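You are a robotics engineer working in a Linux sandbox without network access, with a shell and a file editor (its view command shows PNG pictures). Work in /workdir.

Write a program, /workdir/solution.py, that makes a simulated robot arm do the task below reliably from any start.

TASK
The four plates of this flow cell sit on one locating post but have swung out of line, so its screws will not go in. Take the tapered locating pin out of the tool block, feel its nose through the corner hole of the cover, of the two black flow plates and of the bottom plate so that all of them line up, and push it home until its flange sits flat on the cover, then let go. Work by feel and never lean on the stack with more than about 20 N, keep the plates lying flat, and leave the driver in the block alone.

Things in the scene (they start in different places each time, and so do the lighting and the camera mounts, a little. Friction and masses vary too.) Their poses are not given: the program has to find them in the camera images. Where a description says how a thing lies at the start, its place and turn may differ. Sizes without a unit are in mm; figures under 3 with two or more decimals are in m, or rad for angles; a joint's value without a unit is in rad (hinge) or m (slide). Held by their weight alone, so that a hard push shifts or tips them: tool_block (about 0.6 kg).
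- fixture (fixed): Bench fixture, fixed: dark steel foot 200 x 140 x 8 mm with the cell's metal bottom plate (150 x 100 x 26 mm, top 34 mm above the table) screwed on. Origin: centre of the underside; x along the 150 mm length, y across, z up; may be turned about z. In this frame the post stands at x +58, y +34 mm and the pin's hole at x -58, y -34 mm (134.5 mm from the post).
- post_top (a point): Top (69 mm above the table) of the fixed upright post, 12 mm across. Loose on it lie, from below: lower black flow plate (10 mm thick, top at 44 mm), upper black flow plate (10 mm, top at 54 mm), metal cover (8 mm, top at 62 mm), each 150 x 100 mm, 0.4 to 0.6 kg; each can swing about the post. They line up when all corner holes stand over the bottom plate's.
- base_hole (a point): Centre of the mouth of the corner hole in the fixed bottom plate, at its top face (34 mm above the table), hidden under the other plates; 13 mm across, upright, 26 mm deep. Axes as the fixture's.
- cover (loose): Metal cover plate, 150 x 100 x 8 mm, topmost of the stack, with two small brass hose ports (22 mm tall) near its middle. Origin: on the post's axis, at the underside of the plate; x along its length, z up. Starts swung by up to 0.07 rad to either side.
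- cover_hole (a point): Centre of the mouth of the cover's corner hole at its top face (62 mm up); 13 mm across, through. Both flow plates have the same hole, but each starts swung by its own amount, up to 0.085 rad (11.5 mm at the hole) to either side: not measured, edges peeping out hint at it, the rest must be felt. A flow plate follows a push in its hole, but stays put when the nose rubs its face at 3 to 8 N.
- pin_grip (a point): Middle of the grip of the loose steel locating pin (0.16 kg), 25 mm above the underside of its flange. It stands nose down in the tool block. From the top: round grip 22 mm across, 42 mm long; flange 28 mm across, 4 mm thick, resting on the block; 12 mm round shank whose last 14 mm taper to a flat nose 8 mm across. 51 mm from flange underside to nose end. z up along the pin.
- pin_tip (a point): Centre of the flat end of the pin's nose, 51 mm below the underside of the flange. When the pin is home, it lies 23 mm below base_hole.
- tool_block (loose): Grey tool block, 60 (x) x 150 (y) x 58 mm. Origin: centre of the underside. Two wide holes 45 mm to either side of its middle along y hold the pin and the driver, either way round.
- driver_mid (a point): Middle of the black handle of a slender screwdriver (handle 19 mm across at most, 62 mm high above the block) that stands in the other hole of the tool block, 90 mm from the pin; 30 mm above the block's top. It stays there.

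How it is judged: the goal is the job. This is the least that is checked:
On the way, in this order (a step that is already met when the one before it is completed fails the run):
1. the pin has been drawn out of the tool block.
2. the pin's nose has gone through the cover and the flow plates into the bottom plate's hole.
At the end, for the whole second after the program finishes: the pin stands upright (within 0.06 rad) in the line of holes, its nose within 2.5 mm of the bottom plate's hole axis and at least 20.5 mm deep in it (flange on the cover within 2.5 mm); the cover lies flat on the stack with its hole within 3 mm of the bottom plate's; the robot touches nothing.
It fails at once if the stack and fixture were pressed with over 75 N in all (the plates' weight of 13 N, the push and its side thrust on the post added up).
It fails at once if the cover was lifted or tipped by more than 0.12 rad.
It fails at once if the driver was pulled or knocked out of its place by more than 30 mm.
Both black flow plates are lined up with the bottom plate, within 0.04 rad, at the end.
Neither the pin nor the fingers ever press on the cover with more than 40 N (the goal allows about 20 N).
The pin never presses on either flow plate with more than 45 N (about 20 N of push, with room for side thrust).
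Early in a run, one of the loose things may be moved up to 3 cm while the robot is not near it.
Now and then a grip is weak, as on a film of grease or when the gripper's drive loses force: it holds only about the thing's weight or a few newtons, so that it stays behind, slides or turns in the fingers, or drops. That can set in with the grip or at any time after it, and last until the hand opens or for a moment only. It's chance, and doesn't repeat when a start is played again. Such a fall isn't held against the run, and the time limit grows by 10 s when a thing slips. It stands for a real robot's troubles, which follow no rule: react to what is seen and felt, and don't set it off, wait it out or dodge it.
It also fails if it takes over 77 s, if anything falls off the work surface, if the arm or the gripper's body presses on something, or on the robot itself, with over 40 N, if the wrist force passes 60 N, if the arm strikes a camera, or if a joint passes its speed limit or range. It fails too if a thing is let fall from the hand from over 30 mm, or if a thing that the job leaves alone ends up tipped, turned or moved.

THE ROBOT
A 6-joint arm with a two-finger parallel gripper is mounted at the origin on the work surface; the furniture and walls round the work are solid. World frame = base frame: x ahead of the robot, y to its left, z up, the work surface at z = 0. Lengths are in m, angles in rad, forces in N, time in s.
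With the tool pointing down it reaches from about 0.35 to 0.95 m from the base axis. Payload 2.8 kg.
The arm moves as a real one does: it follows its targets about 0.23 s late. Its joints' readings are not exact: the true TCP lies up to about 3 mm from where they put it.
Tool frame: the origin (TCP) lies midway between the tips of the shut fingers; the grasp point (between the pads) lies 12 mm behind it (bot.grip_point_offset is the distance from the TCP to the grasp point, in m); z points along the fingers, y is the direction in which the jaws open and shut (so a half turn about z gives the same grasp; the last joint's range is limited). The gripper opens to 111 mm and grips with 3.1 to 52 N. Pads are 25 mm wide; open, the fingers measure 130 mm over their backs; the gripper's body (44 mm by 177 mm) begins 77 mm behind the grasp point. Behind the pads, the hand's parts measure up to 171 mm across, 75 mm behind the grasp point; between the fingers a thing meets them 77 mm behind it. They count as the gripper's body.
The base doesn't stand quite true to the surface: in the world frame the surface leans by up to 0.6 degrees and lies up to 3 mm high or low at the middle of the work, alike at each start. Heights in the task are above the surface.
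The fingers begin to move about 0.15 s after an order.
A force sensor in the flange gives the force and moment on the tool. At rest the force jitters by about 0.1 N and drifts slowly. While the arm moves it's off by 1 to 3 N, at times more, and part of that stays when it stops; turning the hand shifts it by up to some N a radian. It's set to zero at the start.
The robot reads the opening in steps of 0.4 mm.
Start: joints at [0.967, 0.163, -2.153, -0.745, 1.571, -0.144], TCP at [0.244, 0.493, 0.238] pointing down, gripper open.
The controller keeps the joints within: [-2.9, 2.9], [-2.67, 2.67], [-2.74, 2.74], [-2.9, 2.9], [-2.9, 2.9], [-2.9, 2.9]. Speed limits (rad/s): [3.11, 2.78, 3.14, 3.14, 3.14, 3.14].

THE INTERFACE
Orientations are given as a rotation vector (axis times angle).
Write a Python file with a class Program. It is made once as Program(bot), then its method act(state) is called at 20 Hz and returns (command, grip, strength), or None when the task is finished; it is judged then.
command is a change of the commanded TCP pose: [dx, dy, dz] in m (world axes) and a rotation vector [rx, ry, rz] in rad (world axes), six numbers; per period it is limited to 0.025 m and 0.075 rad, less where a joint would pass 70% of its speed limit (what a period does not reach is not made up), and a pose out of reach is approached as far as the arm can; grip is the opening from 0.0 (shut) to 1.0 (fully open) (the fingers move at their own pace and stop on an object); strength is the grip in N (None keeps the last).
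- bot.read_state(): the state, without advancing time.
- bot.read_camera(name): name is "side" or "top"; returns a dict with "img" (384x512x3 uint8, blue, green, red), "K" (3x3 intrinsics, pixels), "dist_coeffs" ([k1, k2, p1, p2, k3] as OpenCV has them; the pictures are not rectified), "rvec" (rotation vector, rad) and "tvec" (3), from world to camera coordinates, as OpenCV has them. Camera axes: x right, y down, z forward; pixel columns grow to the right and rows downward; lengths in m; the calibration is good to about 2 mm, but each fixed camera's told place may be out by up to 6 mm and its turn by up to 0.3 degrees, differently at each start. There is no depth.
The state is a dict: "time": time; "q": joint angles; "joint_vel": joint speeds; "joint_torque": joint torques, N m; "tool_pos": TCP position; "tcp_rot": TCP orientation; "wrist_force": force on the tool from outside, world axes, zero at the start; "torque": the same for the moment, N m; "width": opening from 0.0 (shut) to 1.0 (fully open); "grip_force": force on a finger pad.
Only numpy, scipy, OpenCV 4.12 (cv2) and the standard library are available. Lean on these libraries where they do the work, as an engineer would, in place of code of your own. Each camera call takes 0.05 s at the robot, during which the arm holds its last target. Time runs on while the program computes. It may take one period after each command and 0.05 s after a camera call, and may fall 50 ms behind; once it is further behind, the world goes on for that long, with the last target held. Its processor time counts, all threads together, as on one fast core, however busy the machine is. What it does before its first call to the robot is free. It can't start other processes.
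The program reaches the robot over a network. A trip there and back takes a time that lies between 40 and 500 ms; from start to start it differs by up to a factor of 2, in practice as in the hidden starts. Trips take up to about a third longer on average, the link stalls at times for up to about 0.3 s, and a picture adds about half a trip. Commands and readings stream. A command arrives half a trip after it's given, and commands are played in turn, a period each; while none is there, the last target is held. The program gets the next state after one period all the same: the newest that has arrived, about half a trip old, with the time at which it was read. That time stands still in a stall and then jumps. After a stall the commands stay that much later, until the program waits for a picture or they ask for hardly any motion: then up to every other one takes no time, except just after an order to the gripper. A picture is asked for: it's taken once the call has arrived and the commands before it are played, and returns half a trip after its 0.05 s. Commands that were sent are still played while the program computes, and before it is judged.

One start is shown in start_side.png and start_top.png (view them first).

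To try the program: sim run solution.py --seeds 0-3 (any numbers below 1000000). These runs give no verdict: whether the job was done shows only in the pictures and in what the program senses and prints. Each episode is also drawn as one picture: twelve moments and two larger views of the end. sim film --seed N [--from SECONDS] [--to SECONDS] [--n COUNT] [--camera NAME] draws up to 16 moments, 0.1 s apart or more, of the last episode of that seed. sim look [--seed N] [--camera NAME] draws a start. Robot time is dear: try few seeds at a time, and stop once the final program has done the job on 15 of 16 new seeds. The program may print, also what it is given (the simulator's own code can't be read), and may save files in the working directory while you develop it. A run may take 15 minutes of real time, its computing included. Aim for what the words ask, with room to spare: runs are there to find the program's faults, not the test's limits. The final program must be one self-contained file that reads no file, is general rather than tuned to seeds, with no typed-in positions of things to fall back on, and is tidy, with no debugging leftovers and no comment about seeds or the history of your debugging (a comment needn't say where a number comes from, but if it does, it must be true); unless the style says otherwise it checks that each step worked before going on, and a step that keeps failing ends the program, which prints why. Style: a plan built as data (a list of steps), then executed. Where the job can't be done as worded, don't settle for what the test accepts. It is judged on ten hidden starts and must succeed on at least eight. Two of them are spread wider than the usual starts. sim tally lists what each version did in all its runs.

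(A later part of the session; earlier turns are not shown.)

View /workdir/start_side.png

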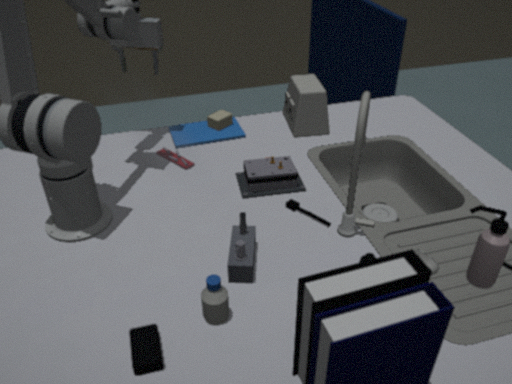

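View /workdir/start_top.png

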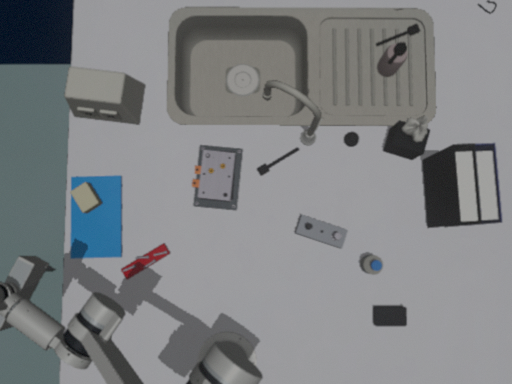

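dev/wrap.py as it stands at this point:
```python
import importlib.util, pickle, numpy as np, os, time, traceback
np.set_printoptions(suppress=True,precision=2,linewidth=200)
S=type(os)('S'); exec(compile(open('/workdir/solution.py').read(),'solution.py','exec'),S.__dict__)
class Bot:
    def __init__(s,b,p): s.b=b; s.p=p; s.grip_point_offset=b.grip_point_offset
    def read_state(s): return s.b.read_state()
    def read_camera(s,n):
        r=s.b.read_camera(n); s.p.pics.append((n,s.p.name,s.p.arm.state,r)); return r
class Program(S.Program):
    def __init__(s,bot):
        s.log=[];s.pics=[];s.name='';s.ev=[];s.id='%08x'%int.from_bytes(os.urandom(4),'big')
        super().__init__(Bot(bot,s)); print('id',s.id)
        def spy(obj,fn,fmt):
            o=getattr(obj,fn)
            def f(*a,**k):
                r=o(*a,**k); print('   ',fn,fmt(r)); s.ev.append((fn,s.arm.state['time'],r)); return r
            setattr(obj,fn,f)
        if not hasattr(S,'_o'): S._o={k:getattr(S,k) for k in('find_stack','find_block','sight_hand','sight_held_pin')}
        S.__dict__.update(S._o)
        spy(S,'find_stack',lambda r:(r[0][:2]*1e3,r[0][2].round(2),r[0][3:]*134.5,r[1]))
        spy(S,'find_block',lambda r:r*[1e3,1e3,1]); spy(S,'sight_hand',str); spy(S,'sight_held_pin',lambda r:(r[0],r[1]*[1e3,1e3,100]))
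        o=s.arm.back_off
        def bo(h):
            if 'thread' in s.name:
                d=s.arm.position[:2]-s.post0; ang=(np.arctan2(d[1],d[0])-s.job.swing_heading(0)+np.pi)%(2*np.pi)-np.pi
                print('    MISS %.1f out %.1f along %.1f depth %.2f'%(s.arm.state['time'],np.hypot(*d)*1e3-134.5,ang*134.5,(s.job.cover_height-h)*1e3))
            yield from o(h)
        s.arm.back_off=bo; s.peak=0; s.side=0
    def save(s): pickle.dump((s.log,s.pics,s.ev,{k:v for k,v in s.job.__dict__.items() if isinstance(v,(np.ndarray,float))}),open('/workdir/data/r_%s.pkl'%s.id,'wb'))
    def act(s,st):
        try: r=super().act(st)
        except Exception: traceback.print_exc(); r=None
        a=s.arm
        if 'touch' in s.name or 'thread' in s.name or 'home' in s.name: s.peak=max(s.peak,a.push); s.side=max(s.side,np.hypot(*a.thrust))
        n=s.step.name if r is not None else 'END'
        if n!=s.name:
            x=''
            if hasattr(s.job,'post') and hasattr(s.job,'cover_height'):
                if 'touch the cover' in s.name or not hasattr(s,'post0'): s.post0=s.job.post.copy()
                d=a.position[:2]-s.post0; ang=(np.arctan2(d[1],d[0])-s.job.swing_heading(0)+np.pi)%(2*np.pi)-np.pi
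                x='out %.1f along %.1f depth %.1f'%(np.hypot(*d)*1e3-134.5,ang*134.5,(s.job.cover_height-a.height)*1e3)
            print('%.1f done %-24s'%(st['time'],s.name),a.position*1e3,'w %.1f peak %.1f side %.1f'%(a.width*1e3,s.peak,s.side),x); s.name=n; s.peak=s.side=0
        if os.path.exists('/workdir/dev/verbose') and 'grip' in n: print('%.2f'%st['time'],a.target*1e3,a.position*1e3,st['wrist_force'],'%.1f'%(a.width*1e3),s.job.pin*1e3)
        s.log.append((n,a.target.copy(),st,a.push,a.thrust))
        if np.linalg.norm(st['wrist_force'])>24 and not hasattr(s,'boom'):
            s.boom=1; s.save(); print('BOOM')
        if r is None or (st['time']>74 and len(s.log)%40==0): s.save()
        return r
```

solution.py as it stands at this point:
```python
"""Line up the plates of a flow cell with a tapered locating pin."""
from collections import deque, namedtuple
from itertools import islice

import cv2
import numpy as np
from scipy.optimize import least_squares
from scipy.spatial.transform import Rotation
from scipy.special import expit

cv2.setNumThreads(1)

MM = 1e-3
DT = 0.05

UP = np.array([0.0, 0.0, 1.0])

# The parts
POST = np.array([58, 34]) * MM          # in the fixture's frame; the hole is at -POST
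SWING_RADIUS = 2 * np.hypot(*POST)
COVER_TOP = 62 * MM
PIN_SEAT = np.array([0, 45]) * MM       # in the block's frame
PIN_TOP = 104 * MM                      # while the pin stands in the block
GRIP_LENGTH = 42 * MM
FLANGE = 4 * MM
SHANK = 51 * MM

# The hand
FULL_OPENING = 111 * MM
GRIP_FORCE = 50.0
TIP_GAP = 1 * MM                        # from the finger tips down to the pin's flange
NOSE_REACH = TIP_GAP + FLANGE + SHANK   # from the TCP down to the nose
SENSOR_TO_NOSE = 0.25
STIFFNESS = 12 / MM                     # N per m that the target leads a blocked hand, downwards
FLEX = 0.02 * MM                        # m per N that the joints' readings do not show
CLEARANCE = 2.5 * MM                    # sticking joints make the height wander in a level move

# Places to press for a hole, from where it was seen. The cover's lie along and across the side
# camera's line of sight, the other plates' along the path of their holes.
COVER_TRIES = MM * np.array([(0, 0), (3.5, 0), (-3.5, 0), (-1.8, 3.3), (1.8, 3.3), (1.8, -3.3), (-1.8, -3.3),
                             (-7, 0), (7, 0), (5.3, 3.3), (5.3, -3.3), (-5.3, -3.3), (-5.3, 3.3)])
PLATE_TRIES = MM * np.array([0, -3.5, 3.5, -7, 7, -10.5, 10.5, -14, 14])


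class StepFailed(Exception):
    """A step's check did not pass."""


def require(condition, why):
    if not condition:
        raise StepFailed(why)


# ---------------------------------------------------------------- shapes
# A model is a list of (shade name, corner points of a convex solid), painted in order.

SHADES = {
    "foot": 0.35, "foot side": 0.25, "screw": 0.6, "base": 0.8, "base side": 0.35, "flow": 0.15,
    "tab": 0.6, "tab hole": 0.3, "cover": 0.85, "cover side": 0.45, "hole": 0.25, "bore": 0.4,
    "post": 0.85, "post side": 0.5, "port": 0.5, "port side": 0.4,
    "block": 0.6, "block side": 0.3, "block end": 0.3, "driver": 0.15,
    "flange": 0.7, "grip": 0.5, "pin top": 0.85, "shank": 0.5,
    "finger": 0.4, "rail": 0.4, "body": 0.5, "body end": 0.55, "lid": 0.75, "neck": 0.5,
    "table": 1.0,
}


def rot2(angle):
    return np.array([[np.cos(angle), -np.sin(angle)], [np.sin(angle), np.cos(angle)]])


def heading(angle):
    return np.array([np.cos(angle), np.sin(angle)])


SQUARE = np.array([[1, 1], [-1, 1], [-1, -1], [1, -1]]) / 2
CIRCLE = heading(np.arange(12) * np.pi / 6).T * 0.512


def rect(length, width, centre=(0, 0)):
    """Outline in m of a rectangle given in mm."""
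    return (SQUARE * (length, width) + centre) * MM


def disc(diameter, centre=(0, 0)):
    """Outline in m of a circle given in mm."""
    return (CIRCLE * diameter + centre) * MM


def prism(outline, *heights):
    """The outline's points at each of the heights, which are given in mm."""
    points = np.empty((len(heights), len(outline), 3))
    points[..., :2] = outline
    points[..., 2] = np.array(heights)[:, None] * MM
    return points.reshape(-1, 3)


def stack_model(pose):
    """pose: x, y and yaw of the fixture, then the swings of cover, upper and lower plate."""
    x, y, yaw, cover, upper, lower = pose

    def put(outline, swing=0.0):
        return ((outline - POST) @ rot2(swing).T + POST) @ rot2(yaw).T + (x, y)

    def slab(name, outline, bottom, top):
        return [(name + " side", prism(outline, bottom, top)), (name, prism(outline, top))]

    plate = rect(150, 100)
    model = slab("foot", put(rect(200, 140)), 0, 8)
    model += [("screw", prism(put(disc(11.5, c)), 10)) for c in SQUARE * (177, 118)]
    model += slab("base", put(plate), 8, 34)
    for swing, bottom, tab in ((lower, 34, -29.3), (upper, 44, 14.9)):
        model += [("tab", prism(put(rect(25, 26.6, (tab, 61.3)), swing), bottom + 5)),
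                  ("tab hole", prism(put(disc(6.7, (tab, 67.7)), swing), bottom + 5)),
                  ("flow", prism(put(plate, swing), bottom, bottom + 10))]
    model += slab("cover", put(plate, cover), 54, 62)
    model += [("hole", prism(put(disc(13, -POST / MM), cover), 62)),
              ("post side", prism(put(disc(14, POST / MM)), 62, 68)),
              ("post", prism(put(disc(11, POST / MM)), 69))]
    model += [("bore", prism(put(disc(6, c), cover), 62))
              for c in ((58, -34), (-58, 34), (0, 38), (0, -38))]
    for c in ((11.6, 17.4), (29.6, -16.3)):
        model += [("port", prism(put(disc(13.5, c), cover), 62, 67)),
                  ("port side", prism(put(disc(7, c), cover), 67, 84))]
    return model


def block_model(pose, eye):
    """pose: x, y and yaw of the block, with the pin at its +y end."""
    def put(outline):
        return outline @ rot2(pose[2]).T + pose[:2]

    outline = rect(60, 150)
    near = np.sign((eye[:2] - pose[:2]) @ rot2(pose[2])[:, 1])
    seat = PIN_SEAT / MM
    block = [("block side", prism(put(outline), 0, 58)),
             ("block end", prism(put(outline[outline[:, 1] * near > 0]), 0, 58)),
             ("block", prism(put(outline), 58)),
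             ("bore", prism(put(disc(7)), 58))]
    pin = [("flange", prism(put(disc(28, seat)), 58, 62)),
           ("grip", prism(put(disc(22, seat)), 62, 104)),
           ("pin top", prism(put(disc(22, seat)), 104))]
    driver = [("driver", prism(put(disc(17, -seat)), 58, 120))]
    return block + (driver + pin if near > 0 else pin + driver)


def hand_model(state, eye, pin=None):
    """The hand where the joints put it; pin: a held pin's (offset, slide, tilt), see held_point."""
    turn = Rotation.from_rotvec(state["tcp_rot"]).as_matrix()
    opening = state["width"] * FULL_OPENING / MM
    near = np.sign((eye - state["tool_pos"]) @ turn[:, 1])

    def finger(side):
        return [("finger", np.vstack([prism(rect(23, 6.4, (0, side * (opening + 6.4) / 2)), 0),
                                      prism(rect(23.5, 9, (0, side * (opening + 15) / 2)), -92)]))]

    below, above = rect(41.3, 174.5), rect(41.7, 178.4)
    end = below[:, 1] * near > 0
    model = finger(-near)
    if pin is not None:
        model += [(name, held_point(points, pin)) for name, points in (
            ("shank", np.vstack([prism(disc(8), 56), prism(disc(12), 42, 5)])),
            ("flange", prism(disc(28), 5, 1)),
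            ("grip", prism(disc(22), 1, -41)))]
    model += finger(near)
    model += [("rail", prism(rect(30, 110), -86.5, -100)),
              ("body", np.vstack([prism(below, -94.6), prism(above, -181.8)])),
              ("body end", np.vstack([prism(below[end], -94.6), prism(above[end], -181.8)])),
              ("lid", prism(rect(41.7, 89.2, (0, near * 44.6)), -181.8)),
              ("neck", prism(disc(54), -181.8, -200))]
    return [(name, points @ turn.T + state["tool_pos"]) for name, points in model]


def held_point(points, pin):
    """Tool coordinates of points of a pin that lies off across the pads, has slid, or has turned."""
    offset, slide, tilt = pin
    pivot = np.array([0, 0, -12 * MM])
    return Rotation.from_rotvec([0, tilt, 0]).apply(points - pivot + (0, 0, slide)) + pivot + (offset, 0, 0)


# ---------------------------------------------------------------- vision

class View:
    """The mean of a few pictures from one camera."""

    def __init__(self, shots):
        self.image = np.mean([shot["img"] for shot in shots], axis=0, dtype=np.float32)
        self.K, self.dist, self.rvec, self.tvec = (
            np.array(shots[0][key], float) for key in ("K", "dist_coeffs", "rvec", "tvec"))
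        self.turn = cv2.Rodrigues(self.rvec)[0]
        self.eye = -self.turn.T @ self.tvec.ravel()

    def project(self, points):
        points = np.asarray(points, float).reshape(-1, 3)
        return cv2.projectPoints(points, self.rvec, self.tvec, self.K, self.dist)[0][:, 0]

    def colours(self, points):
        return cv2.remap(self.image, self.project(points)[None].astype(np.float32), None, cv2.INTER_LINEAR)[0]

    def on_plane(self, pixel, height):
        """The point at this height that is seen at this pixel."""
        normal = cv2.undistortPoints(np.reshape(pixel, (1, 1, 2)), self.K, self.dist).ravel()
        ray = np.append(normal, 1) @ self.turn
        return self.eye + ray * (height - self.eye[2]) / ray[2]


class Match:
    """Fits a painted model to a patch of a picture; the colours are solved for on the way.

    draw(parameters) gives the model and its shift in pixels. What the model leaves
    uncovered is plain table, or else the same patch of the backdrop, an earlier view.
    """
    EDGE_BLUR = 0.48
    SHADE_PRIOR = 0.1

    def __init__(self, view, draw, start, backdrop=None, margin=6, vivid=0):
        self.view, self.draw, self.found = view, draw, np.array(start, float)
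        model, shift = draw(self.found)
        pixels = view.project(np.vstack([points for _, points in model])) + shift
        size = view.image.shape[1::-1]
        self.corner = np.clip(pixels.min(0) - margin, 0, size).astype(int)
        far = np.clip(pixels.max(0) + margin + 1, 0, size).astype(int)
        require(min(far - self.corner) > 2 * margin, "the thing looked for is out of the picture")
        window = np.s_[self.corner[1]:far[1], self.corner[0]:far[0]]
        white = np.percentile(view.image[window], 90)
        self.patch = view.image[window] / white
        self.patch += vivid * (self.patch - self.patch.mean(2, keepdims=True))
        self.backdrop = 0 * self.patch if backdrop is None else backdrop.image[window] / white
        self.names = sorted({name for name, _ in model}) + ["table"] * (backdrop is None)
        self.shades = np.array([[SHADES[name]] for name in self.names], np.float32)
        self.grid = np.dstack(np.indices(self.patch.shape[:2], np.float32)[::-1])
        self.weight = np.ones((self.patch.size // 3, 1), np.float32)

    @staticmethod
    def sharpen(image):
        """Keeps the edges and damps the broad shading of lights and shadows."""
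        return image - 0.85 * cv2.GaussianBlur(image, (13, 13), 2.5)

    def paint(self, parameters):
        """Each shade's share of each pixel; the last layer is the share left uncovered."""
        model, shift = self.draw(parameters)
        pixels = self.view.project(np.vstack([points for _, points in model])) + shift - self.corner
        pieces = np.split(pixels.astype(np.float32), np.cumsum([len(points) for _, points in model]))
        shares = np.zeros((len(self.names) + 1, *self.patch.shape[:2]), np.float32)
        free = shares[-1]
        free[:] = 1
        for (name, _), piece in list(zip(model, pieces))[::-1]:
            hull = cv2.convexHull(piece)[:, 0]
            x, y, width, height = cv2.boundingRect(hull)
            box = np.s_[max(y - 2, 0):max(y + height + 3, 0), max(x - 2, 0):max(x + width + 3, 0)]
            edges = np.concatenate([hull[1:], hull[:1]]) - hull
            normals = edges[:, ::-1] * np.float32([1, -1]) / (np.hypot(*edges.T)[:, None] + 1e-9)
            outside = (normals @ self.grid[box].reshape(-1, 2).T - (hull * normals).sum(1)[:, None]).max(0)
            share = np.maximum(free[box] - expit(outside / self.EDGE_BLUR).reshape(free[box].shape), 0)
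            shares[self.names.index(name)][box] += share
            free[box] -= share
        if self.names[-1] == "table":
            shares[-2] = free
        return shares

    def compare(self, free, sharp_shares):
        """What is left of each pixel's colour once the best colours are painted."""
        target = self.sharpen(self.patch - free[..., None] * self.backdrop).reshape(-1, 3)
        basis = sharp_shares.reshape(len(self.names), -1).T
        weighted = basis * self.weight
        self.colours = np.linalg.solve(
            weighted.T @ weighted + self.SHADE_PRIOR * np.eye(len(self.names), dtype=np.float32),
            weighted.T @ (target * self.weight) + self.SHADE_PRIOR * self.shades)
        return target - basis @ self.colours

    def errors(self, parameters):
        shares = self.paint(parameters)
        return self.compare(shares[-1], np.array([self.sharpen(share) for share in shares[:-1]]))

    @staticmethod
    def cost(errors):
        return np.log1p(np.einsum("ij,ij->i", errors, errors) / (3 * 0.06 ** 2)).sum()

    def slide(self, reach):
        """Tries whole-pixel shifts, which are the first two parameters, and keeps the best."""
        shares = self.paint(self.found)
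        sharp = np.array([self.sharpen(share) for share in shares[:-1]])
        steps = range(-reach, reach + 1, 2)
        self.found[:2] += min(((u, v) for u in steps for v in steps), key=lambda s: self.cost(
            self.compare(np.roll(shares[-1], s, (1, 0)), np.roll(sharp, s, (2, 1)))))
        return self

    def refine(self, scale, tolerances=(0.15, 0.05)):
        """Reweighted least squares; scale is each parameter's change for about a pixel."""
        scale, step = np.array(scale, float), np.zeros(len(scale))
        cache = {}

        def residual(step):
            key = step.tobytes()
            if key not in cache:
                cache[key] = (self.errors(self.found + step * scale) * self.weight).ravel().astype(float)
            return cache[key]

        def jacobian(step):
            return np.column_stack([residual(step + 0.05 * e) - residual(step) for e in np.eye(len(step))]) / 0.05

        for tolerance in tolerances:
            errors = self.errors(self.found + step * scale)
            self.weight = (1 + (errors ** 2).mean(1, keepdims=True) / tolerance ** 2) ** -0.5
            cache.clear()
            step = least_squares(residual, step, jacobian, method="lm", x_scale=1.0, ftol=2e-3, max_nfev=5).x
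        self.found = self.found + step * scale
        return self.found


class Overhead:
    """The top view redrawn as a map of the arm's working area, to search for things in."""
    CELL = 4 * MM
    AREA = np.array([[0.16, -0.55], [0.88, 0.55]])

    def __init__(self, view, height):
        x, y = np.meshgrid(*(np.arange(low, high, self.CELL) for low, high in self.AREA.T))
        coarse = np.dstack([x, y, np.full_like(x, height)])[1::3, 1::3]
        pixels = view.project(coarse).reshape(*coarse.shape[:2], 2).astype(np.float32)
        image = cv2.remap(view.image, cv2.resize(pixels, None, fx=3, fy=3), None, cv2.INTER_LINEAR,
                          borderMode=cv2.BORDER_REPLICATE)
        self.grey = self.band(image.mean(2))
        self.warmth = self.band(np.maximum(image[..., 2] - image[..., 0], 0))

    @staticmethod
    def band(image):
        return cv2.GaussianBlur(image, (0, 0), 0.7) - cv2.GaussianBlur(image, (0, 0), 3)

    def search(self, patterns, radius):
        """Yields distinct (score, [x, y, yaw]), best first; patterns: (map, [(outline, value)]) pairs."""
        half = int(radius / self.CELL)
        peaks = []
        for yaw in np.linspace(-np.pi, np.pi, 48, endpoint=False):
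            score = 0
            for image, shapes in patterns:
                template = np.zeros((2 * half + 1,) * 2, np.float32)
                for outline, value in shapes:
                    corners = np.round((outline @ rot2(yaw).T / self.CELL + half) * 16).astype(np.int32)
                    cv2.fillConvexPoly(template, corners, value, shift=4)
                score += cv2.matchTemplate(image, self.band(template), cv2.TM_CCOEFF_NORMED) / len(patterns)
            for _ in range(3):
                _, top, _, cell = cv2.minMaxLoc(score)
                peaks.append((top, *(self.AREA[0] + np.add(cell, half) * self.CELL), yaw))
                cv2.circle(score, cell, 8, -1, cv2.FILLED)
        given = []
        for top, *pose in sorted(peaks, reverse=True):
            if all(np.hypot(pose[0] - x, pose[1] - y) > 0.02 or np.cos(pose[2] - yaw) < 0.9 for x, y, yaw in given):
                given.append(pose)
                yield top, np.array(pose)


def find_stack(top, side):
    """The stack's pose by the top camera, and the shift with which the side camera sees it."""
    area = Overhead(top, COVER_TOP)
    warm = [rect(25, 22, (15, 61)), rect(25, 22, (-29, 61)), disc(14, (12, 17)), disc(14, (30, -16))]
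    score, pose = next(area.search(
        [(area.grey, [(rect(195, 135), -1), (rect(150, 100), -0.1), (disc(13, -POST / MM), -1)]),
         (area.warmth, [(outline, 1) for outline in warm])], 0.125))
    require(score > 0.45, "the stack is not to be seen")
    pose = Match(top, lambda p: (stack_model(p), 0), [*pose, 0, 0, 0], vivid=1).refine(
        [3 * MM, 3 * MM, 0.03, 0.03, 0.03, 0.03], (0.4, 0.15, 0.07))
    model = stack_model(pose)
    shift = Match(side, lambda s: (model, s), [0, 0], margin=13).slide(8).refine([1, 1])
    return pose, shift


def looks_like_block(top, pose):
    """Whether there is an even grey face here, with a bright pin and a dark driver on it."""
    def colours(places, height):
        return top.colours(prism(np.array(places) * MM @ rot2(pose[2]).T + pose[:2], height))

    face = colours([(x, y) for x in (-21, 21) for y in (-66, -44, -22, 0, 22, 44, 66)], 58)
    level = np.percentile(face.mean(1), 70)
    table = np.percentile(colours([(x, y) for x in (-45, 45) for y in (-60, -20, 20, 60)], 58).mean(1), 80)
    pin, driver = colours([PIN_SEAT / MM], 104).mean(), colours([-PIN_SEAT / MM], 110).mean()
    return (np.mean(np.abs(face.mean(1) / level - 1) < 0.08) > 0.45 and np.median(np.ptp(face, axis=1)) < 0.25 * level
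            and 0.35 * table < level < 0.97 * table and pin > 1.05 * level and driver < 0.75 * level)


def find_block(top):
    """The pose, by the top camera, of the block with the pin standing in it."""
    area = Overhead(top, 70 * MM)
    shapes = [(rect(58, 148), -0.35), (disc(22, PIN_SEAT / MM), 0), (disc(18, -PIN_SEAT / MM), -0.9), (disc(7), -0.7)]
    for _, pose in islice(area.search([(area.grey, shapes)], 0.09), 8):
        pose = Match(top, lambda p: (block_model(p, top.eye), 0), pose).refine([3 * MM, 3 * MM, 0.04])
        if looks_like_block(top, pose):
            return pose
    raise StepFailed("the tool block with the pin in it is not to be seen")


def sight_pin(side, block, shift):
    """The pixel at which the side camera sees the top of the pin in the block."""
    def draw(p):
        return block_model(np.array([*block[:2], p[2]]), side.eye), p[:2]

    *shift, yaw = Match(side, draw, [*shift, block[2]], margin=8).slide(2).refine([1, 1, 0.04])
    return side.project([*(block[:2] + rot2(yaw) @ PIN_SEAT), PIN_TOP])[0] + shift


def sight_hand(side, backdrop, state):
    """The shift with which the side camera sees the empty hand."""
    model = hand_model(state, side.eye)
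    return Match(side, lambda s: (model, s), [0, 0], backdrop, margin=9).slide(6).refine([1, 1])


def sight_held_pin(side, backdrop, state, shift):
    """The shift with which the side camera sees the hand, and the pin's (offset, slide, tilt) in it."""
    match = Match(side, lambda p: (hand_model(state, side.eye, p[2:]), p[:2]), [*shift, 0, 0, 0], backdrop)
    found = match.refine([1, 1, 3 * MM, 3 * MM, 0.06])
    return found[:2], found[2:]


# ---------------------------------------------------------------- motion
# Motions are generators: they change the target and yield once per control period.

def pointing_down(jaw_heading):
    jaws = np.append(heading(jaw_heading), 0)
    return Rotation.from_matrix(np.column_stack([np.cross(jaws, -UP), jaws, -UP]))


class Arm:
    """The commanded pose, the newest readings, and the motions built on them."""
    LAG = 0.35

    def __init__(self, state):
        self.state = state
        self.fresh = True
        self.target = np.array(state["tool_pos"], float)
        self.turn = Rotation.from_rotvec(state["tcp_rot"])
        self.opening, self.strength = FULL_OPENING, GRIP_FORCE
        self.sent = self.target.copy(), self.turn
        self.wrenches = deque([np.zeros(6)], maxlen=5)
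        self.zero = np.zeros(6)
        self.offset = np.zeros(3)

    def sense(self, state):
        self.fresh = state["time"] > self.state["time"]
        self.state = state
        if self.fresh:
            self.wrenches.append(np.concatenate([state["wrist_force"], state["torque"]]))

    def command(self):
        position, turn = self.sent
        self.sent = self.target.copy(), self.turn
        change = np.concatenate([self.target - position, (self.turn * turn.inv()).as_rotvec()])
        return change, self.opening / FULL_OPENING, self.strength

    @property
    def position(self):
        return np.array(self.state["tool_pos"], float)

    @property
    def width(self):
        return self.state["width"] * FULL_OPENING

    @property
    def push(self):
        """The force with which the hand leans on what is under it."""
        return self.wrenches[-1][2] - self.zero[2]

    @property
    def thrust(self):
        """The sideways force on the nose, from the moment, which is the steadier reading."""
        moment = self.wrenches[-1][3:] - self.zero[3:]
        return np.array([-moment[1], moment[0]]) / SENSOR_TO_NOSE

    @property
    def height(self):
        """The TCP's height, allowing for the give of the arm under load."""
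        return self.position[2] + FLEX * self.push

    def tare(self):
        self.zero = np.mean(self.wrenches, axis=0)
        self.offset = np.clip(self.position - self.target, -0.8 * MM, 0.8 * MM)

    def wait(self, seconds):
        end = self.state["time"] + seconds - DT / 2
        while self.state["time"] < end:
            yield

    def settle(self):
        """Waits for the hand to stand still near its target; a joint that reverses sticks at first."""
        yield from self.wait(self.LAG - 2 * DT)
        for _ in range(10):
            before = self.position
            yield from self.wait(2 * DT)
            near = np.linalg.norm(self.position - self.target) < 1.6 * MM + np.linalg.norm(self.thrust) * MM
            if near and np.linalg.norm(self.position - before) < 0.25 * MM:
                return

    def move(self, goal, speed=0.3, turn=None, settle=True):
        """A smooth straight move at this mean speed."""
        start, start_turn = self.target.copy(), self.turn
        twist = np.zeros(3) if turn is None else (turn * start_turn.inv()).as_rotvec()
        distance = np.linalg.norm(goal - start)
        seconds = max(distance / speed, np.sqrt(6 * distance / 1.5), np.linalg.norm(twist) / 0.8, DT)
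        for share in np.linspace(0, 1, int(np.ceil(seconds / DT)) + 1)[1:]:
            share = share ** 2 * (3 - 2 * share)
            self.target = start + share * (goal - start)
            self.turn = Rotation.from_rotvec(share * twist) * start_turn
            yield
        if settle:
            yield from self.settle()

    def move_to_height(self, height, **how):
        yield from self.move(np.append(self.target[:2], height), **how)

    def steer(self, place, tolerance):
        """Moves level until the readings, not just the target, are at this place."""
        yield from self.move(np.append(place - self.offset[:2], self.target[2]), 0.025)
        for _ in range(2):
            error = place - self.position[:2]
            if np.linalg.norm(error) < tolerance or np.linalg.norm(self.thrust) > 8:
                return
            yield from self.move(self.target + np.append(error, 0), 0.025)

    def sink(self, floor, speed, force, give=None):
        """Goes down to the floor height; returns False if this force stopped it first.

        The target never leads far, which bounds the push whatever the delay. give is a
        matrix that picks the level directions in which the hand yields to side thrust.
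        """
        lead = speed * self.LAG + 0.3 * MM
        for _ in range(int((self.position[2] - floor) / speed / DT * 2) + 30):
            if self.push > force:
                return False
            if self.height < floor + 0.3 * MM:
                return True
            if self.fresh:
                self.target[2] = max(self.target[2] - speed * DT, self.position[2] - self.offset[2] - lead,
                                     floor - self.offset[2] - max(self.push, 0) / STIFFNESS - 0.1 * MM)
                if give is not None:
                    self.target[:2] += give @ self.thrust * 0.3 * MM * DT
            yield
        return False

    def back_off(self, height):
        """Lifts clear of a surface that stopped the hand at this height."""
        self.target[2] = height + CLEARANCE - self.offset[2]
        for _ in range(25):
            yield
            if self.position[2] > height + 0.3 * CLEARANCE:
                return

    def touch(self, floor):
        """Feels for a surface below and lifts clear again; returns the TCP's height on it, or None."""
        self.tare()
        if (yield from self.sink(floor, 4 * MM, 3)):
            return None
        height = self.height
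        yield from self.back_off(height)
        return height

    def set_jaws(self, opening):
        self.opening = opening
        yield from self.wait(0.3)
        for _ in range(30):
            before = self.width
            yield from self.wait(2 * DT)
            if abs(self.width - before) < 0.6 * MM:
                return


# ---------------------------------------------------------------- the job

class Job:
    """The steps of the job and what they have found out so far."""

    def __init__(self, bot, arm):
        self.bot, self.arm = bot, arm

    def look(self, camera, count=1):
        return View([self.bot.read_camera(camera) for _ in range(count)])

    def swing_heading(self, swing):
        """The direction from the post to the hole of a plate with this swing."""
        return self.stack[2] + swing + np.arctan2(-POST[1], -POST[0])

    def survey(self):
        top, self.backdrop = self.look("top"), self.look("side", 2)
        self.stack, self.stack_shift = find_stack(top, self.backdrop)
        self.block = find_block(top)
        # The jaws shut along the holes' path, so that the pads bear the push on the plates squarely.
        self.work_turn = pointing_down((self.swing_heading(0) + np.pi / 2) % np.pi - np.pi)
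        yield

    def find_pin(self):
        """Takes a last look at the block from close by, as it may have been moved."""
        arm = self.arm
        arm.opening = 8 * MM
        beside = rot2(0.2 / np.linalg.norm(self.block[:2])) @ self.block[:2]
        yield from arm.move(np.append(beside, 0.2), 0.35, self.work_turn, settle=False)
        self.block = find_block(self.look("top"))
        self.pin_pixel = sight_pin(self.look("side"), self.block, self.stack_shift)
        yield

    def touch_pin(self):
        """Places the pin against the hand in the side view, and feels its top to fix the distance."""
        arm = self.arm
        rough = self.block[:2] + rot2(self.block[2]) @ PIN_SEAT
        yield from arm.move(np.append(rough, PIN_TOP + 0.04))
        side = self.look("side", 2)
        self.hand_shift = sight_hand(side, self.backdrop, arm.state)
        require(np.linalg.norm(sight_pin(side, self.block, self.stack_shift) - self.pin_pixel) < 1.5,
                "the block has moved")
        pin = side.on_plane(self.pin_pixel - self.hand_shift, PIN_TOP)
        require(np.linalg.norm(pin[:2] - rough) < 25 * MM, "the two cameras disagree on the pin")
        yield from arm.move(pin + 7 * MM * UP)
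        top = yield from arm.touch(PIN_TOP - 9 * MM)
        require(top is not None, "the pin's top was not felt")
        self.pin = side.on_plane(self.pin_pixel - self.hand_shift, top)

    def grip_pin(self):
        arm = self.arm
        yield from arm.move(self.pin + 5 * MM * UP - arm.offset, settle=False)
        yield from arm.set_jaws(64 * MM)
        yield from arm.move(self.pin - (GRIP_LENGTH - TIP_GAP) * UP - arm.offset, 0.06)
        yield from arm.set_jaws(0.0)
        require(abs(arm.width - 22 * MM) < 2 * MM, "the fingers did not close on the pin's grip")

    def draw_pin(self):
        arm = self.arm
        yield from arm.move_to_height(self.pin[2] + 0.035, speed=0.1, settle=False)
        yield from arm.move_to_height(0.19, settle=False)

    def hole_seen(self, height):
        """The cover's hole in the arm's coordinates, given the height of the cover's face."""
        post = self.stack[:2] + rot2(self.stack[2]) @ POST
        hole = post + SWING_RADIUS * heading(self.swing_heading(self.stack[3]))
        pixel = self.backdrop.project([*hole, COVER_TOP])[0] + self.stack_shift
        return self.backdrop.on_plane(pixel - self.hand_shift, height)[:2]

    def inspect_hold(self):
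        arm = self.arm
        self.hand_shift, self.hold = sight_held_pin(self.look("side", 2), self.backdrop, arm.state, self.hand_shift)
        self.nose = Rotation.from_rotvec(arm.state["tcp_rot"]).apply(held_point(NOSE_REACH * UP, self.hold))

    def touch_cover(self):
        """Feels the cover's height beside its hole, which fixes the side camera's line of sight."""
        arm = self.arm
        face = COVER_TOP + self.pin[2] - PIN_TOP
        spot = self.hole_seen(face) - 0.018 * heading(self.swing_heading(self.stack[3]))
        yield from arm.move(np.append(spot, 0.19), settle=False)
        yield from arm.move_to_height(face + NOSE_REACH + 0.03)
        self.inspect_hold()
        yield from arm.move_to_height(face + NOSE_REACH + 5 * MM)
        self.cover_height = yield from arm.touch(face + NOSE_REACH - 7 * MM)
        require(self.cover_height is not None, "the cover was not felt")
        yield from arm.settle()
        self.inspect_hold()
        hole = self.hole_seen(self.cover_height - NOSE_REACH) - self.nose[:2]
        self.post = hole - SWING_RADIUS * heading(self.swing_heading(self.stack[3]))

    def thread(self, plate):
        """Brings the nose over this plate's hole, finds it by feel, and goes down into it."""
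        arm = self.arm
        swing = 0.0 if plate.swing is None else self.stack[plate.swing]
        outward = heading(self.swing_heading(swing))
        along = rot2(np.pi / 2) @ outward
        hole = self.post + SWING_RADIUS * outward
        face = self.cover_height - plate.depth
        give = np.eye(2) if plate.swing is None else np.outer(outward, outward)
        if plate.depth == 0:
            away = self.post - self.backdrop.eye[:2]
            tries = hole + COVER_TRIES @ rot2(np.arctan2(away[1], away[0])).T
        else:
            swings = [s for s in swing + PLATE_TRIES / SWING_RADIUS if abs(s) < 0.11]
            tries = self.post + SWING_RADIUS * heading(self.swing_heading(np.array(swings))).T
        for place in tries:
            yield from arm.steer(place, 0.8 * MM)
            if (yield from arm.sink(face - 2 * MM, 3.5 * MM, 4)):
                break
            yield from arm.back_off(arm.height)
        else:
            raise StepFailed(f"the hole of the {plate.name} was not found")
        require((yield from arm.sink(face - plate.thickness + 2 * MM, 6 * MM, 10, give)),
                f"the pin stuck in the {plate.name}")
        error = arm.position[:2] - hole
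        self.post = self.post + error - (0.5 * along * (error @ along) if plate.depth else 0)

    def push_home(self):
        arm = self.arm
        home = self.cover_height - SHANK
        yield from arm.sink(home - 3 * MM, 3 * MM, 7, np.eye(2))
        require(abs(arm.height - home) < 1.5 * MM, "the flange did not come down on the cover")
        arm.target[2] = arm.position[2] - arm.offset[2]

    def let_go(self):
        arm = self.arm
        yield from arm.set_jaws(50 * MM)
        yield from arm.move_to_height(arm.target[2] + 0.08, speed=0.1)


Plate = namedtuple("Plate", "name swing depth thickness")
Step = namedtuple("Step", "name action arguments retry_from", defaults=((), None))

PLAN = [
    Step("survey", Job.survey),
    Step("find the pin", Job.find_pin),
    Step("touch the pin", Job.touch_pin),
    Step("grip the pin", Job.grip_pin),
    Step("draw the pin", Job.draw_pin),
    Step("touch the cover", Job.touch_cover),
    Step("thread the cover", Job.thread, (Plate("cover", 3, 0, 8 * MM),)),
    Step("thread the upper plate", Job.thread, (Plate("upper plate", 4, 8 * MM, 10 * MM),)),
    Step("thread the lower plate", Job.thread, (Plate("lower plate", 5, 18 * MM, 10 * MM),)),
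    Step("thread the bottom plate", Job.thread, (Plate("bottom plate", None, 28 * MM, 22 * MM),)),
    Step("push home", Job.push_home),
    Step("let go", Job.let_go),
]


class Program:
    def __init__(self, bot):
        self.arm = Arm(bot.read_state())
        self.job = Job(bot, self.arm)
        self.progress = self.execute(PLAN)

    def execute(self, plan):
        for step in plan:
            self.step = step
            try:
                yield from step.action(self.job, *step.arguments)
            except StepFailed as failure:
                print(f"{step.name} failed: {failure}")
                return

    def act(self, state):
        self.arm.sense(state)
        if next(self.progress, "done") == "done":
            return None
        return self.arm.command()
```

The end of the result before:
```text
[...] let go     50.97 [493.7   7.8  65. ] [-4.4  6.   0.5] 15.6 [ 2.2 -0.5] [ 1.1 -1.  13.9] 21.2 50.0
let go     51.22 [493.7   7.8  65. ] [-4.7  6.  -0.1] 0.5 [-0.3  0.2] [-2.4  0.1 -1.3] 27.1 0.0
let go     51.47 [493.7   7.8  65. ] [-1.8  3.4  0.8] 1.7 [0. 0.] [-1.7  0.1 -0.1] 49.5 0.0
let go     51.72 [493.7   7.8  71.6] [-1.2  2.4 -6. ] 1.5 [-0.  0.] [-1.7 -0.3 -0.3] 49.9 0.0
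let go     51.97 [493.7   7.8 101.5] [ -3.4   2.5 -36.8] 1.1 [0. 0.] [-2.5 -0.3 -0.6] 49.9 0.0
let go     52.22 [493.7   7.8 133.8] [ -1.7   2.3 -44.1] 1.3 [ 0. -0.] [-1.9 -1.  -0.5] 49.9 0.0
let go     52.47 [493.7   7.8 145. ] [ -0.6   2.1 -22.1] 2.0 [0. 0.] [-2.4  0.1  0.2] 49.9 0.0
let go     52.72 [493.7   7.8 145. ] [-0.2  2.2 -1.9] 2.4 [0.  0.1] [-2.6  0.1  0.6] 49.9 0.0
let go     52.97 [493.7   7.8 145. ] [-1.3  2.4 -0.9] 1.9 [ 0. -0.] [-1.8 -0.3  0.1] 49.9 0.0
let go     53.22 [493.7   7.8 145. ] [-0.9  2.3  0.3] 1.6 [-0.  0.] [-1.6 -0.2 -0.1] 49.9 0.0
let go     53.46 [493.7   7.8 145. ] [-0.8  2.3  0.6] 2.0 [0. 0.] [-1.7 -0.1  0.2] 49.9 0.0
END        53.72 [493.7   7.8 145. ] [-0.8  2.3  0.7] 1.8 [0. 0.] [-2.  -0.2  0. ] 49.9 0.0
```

```bash
cd /workdir; python3 - <<'E'
s=open('solution.py').read()
def between(a,b,new):
    global s
    i=s.index(a); j=s.index(b,i); s=s[:i]+new+s[j:]
s=s.replace("        self.offset = np.zeros(3)\n","")
between("    def tare(self):","    def wait(",'''    def tare(self):
        self.zero = np.mean(self.wrenches, axis=0)

    def align(self):
        """At rest and unloaded, renames the target so that it equals the readings."""
        gap = self.position - self.target
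        self.target = self.target + gap
        self.sent = self.sent[0] + gap, self.sent[1]

''')
between("    def settle(self):","    def move(self",'''    def settle(self, tolerance=0.6 * MM):
        """Waits for the hand to arrive; a joint that reverses sticks for a while at first."""
        end = self.state["time"] + 1.2
        yield from self.wait(0.2)
        while self.state["time"] < end and np.linalg.norm(self.position - self.target) > tolerance:
            yield

''')
between("    def move(self","    def set_jaws",'''    def move(self, goal, speed=0.3, turn=None, tolerance=None):
        """A smooth straight move at this mean speed; with a tolerance, it waits for arrival."""
        start, start_turn = self.target.copy(), self.turn
        twist = np.zeros(3) if turn is None else (turn * start_turn.inv()).as_rotvec()
        distance = np.linalg.norm(goal - start)
        seconds = max(distance / speed, np.sqrt(6 * distance / 1.5), np.linalg.norm(twist) / 0.8, DT)
        for share in np.linspace(0, 1, int(np.ceil(seconds / DT)) + 1)[1:]:
            share = share ** 2 * (3 - 2 * share)
            self.target = start + share * (goal - start)
            self.turn = Rotation.from_rotvec(share * twist) * start_turn
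            yield
        if tolerance:
            yield from self.settle(tolerance)

    def move_to_height(self, height, **how):
        yield from self.move(np.append(self.target[:2], height), **how)

    def steer(self, place):
        """Moves level to this place, making up for what a load on the nose holds back."""
        yield from self.move(np.append(place, self.target[2]), 0.025, tolerance=0.7 * MM)
        error = place - self.position[:2]
        if np.linalg.norm(error) > 1.2 * MM and error @ self.thrust < 0 and np.linalg.norm(self.thrust) < 8:
            yield from self.move(self.target + np.append(error, 0), 0.025)
            yield from self.wait(0.5)

    def sink(self, floor, speed, force, slow_until=np.inf):
        """Goes down to the floor height; returns False if a force stopped it first.

        The target never leads far, which bounds the push whatever the delay. Above slow_until,
        where a surface may be met, the hand creeps and stops at a light touch.
        """
        end = self.state["time"] + 2 * (self.position[2] - floor) / speed + 3
        while self.state["time"] < end:
            pace, limit = (3.5 * MM, 4) if self.height > slow_until else (speed, force)
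            if self.push > limit or np.linalg.norm(self.thrust) > 10:
                return False
            if self.height < floor + 0.5 * MM:
                return True
            if self.fresh:
                self.target[2] = max(self.target[2] - pace * DT, self.position[2] - pace * self.LAG - 0.4 * MM,
                                     floor - max(self.push, 0) / STIFFNESS)
            yield
        return False

    def back_off(self):
        """Lifts clear of what stopped the hand. Loaded joints need a sharp pull to reverse."""
        height = self.height
        for _ in range(3):
            self.target[2] = height + 6 * MM
            yield from (None for _ in range(4))
            self.target[2] = height + CLEARANCE
            end = self.state["time"] + 0.6
            while self.state["time"] < end:
                if self.position[2] > height + 0.4 * CLEARANCE:
                    return
                yield

    def touch(self, floor):
        """Feels for a surface below and lifts clear again; returns the TCP's height on it, or None."""
        self.tare()
        if (yield from self.sink(floor, 4 * MM, 3)):
            return None
        height = self.height
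        yield from self.back_off()
        return height

''')
s=s.replace(", settle=False","").replace("np.append(beside, 0.2), 0.35,","np.append(beside, 0.2), 0.3,")
s=s.replace("        yield from arm.move(np.append(rough, PIN_TOP + 0.04))\n","        yield from arm.move(np.append(rough, PIN_TOP + 0.04))\n        yield from arm.wait(0.9)\n        arm.align()\n")
s=s.replace("arm.move(pin + 7 * MM * UP)","arm.move(pin + 7 * MM * UP, tolerance=MM)")
s=s.replace(" - arm.offset, 0.06)",", 0.06, tolerance=0.6 * MM)").replace(" - arm.offset)",")").replace("arm.position[2] - arm.offset[2]","arm.position[2]")
s=s.replace("face + NOSE_REACH + 0.03)","face + NOSE_REACH + 0.03, tolerance=0.6 * MM)").replace("face + NOSE_REACH + 5 * MM)","face + NOSE_REACH + 4 * MM, tolerance=MM)")
between("        give = np.eye","        if plate.depth == 0","")
between("        for place in tries:","        error = arm.position[:2] - hole",'''        floor = face - plate.thickness + 2 * MM
        for place in tries:
            yield from arm.steer(place)
            through = yield from arm.sink(floor, 7 * MM, 9, face - 1 * MM)
            if through or arm.height < face - 1.5 * MM:
                break
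            yield from arm.back_off()
        else:
            raise StepFailed(f"the hole of the {plate.name} was not found")
        for _ in range(4):
            if through:
                break
            thrust = arm.thrust
            yield from arm.back_off()
            yield from arm.steer(arm.position[:2] + MM * thrust / max(np.linalg.norm(thrust), 3))
            through = yield from arm.sink(floor, 7 * MM, 12)
        require(through, f"the pin stuck in the {plate.name}")
''')
s=s.replace("3 * MM, 7, np.eye(2))","3 * MM, np.clip(arm.push + 4, 7, 12))")
s=s.replace("arm.move_to_height(arm.target[2] + 0.08, speed=0.1)","arm.move_to_height(arm.target[2] + 0.08, speed=0.1, tolerance=5 * MM)")
open('solution.py','w').write(s)
s=open('dev/wrap.py').read()
s=s.replace("def bo(h):","def bo():\n            h=s.arm.height").replace("yield from o(h)","yield from o()").replace("depth %.2f'%(","depth %.2f '%(").replace("-h)*1e3))","-h)*1e3),s.arm.thrust)")
s=s.replace("print('%.1f done %-24s'%(st['time'],s.name),a.position*1e3,","print('%.1f %-24s'%(st['time'],s.name),(a.position*1e3).round(1),(a.position*1e3-a.target*1e3).round(1),").replace("'w %.1f peak %.1f side %.1f'%(a.width*1e3,","'w %.1f g %.0f peak %.1f side %.1f'%(a.width*1e3,st['grip_force'],")
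open('dev/wrap.py','w').write(s)
E
sim run dev/wrap.py --seeds 2-5
```

```text
seed 2: ran (4.62 s, 0.79 s of it while the program computed)
  peaks (forces smoothed over 0.04 s; joint_speed as a share of its limit): {'wrist_N': 0.79, 'joint_speed': 0.31}
  printed:
    id 16214c9c
        find_stack (array([620.78,  86.58]), np.float64(-0.24), array([ 1.23, -5.93, -8.68]), array([-1.45, -0.27]))
        find_block [ 490.43 -219.38    2.96]
    0.0                          [243.8 492.5 237.8] [0. 0. 0.] w 111.0 g 0 peak 0.0 side 0.0 
    0.9 survey                   [243.8 492.5 237.8] [-0.5  0.9  0.1] w 111.0 g 0 peak 0.0 side 0.0 
    find the pin failed: the tool block with the pin in it is not to be seen
    2.9 find the pin             [516.5   5.5 203.3] [-20.2  31.5   3.3] w 8.0 g 0 peak 0.0 side 0.0 
seed 3: ran (69.61 s, 0.46 s of it while the program computed)
  peaks (forces smoothed over 0.04 s; joint_speed as a share of its limit): {'wrist_N': 12.37, 'joint_speed': 0.3}
  printed:
    id 70442a82
        find_stack (array([552.94, 131.15]), np.float64(0.05), array([ 7.94,  3.29, -5.62]), array([1.18, 1.71]))
        find_block [ 491.2  -129.88   -0.18]
    0.0                          [243.8 492.5 237.8] [0. 0. 0.] w 111.0 g 0 peak 0.0 side 0.0 
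    0.8 survey                   [243.8 492.5 237.8] [-0.7  1.1  0.1] w 111.0 g 0 peak 0.0 side 0.0 
        find_block [ 491.2  -129.88   -0.18]
    2.8 find the pin             [499.8  72.3 201. ] [-3.6  5.3  1.5] w 8.0 g 0 peak 0.0 side 0.0 
        sight_hand [1.32 2.28]
    8.7 touch the pin            [500.8 -76.1 104.8] [-0.8 -0.4 -1.2] w 8.0 g 0 peak 8.3 side 2.1 
    11.8 grip the pin             [501.9 -74.6  61.8] [-0.  -0.1 -0.9] w 21.2 g 50 peak 0.0 side 0.0 
    13.1 draw the pin             [499.6 -73.9 159.1] [ -2.5  -1.2 -30.9] w 21.2 g 50 peak 0.0 side 0.0 
        sight_held_pin (array([1.36, 2.37]), array([-2.52, -2.28, -1.15]))
        sight_held_pin (array([1.42, 2.42]), array([-2.22, -1.6 , -0.08]))
    19.3 touch the cover          [515.7 103.5 118.4] [-0.7 -0.  -0.3] w 21.2 g 50 peak 7.4 side 1.2 out -13.7 along 9.0 depth -2.2
    23.1 thread the cover         [504.1  96.1 110.4] [ 0.3 -0.6  0.3] w 21.2 g 50 peak 2.3 side 1.2 out 0.0 along 7.9 depth 5.8
        MISS 26.1 out 0.3 along 3.2 depth 8.19  [-0.75  0.55]
    30.5 thread the upper plate   [499.5 102.8 100.6] [ 0.3 -0.4  0.5] w 21.2 g 50 peak 8.5 side 3.4 out 0.0 along -0.3 depth 15.6
    34.2 thread the lower plate   [495.5 108.8  90.6] [-0.4  0.5  0.7] w 21.2 g 50 peak 3.8 side 5.5 out 0.2 along -7.5 depth 25.5
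        MISS 35.9 out 0.5 along -7.7 depth 27.11  [6.19 3.07]
        MISS 40.8 out 0.7 along -6.7 depth 27.91  [2.9  4.54]
        MISS 43.2 out 1.3 along 0.2 depth 25.88  [6.25 4.99]
        MISS 47.9 out 0.2 along -8.8 depth 27.93  [3.93 0.06]
        MISS 51.6 out 0.2 along 9.9 depth 27.93  [1.91 4.77]
        MISS 54.8 out 0.3 along -12.4 depth 27.92  [ 4.54 -0.05]
        MISS 57.2 out 0.5 along 8.1 depth 27.88  [4.58 4.85]
        MISS 63.2 out 0.3 along -16.0 depth 27.93  [ 3.03 -0.73]
        MISS 65.8 out 0.4 along 11.6 depth 27.88  [3.42 4.93]
    thread the bottom plate failed: the hole of the bottom plate was not found
    68.2 thread the bottom plate  [505.7  92.9  89.2] [-1.1  0.1 -1.6] w 21.2 g 50 peak 14.0 side 11.2 out 0.7 along 11.4 depth 27.0
seed 4: ran (49.0 s, 0.42 s of it while the program computed)
  peaks (forces smoothed over 0.04 s; joint_speed as a share of its limit): {'wrist_N': 18.35, 'joint_speed': 0.31}
  printed:
    id ca316335
        find_stack (array([537.1 ,  42.82]), np.float64(-0.26), array([-2.67,  3.9 , -5.28]), array([0.91, 1.22]))
        find_block [ 494.09 -270.09    0.12]
    0.0                          [243.8 492.5 237.8] [0. 0. 0.] w 111.0 g 0 peak 0.0 side 0.0 
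    0.9 survey                   [243.8 492.5 237.8] [-0.5  0.9  0.1] w 111.0 g 0 peak 0.0 side 0.0 
        find_block [ 494.08 -270.08    0.12]
    3.4 find the pin             [555.6 -78.5 201.1] [-0.9  4.3  1.7] w 8.0 g 0 peak 0.0 side 0.0 
        sight_hand [-0.66  2.3 ]
    9.7 touch the pin            [ 495.6 -227.7  104.9] [-0.5 -0.3 -1.7] w 8.0 g 0 peak 8.7 side 2.1 
    12.6 grip the pin             [ 496.1 -227.    62. ] [-0.1 -0.1 -1.2] w 21.2 g 50 peak 0.0 side 0.0 
    13.9 draw the pin             [ 494.4 -225.8  156.3] [ -1.9  -0.7 -33.7] w 21.2 g 50 peak 0.0 side 0.0 
        sight_held_pin (array([-0.63,  1.87]), array([ 0.75, -2.07, -2.03]))
        sight_held_pin (array([-0.65,  1.68]), array([ 1.09, -2.53, -3.4 ]))
    20.3 touch the cover          [494.3  36.9 117.8] [-0.8 -0.1 -0.8] w 21.2 g 50 peak 10.0 side 1.6 out -16.6 along -4.2 depth -1.7
        MISS 23.2 out -0.3 along -2.3 depth 0.25  [-0.68  0.08]
        MISS 25.1 out -1.0 along -5.7 depth 0.02  [-0.17 -0.01]
    28.6 thread the cover         [477.1  28.1 110.4] [-0.5  0.4  0.3] w 21.2 g 50 peak 8.2 side 1.1 out 2.3 along 0.2 depth 5.7
        MISS 30.6 out 2.6 along 6.8 depth 8.30  [-1.3  0.9]
    34.7 thread the upper plate   [477.6  24.9 100.3] [-0.1 -0.7  0.2] w 21.2 g 50 peak 7.3 side 2.2 out 2.7 along 3.3 depth 15.8
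    38.9 thread the lower plate   [475.3  32.1  90.4] [-0.5  0.5  0.3] w 21.2 g 50 peak 1.1 side 2.1 out 3.0 along -4.1 depth 25.7
    44.4 thread the bottom plate  [477.3  25.7  68.4] [ 0.7 -1.3  0.5] w 21.2 g 50 peak 6.5 side 7.5 out 2.8 along 2.4 depth 47.7
    45.8 push home                [477.6  25.7  65.1] [ 1.  -1.3  0. ] w 21.2 g 50 peak 9.3 side 6.7 out 2.5 along 2.6 depth 50.7
    47.6 let go                   [474.3  26.6 141.9] [-2.3 -0.4 -3.2] w 49.9 g 0 peak 0.0 side 0.0 out 5.4 along 0.8 depth -25.9
seed 5: ran (41.55 s, 0.51 s of it while the program computed)
  peaks (forces smoothed over 0.04 s; joint_speed as a share of its limit): {'wrist_N': 13.01, 'joint_speed': 0.32}
  printed:
    id 9fdf398e
        find_stack (array([524.01, 222.44]), np.float64(-0.13), array([ 5.68, -2.96, -8.4 ]), array([-1.24, -0.54]))
        find_block [ 461.7  -253.5    -0.62]
    0.0                          [243.8 492.5 237.8] [0. 0. 0.] w 111.0 g 0 peak 0.0 side 0.0 
    0.9 survey                   [243.8 492.5 237.8] [-0.5  0.9  0.1] w 111.0 g 0 peak 0.0 side 0.0 
        find_block [ 461.71 -253.5    -0.62]
    3.2 find the pin             [520.3 -60.5 201.1] [-2.2  5.4  1.7] w 8.0 g 0 peak 0.0 side 0.0 
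        sight_hand [-1.43 -0.13]
    8.7 touch the pin            [ 488.2 -217.6  104.9] [-0.8 -0.1 -1.6] w 8.0 g 0 peak 7.7 side 1.3 
    11.8 grip the pin             [ 489.  -217.    62.2] [-0.1 -0.1 -1. ] w 21.2 g 50 peak 0.0 side 0.0 
    13.1 draw the pin             [ 487.3 -215.9  159.9] [ -1.8  -0.6 -30.1] w 21.2 g 50 peak 0.0 side 0.0 
        sight_held_pin (array([-0.98, -0.46]), array([-1.01, -1.53,  0.44]))
        sight_held_pin (array([-0.94, -0.57]), array([ 1.02,  0.31, -2.89]))
    19.5 touch the cover          [481.1 202.1 119.6] [-0.8 -0.2 -0.8] w 21.2 g 50 peak 9.2 side 1.5 out -19.6 along 3.2 depth -1.7
    23.5 thread the cover         [464.  191.6 112.3] [-0.1 -0.6  0.5] w 21.2 g 50 peak 0.9 side 0.6 out 0.3 along 5.7 depth 5.6
        MISS 25.2 out 0.5 along -2.9 depth 8.01  [-0.63 -0.6 ]
    29.1 thread the upper plate   [459.3 202.6 102.2] [ 0.3 -1.1  0.3] w 21.2 g 50 peak 8.4 side 1.8 out 0.4 along -6.3 depth 15.7
    31.8 thread the lower plate   [457.7 206.2  92.3] [-0.5  0.5  0.4] w 21.2 g 50 peak 2.5 side 2.9 out 0.8 along -10.2 depth 25.6
    36.7 thread the bottom plate  [460.8 198.2  70.2] [ 0.1 -0.1  0.6] w 21.2 g 50 peak 3.6 side 6.8 out 0.6 along -1.6 depth 47.6
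    38.3 push home                [461.1 198.3  67.2] [ 0.4 -0.   0. ] w 21.2 g 50 peak 7.2 side 7.0 out 0.3 along -1.6 depth 50.6
    40.2 let go                   [459.3 197.6 143.8] [-1.4 -0.7 -3.4] w 49.9 g 0 peak 0.0 side 0.0 out 2.2 along -1.6 depth -25.9
seed 2 drawn, picture: /workdir/pics/film_23_2.png
seed 3 drawn, picture: /workdir/pics/film_23_3.png
seed 4 drawn, picture: /workdir/pics/film_23_4.png
seed 5 drawn, picture: /workdir/pics/film_23_5.png
4 run
```

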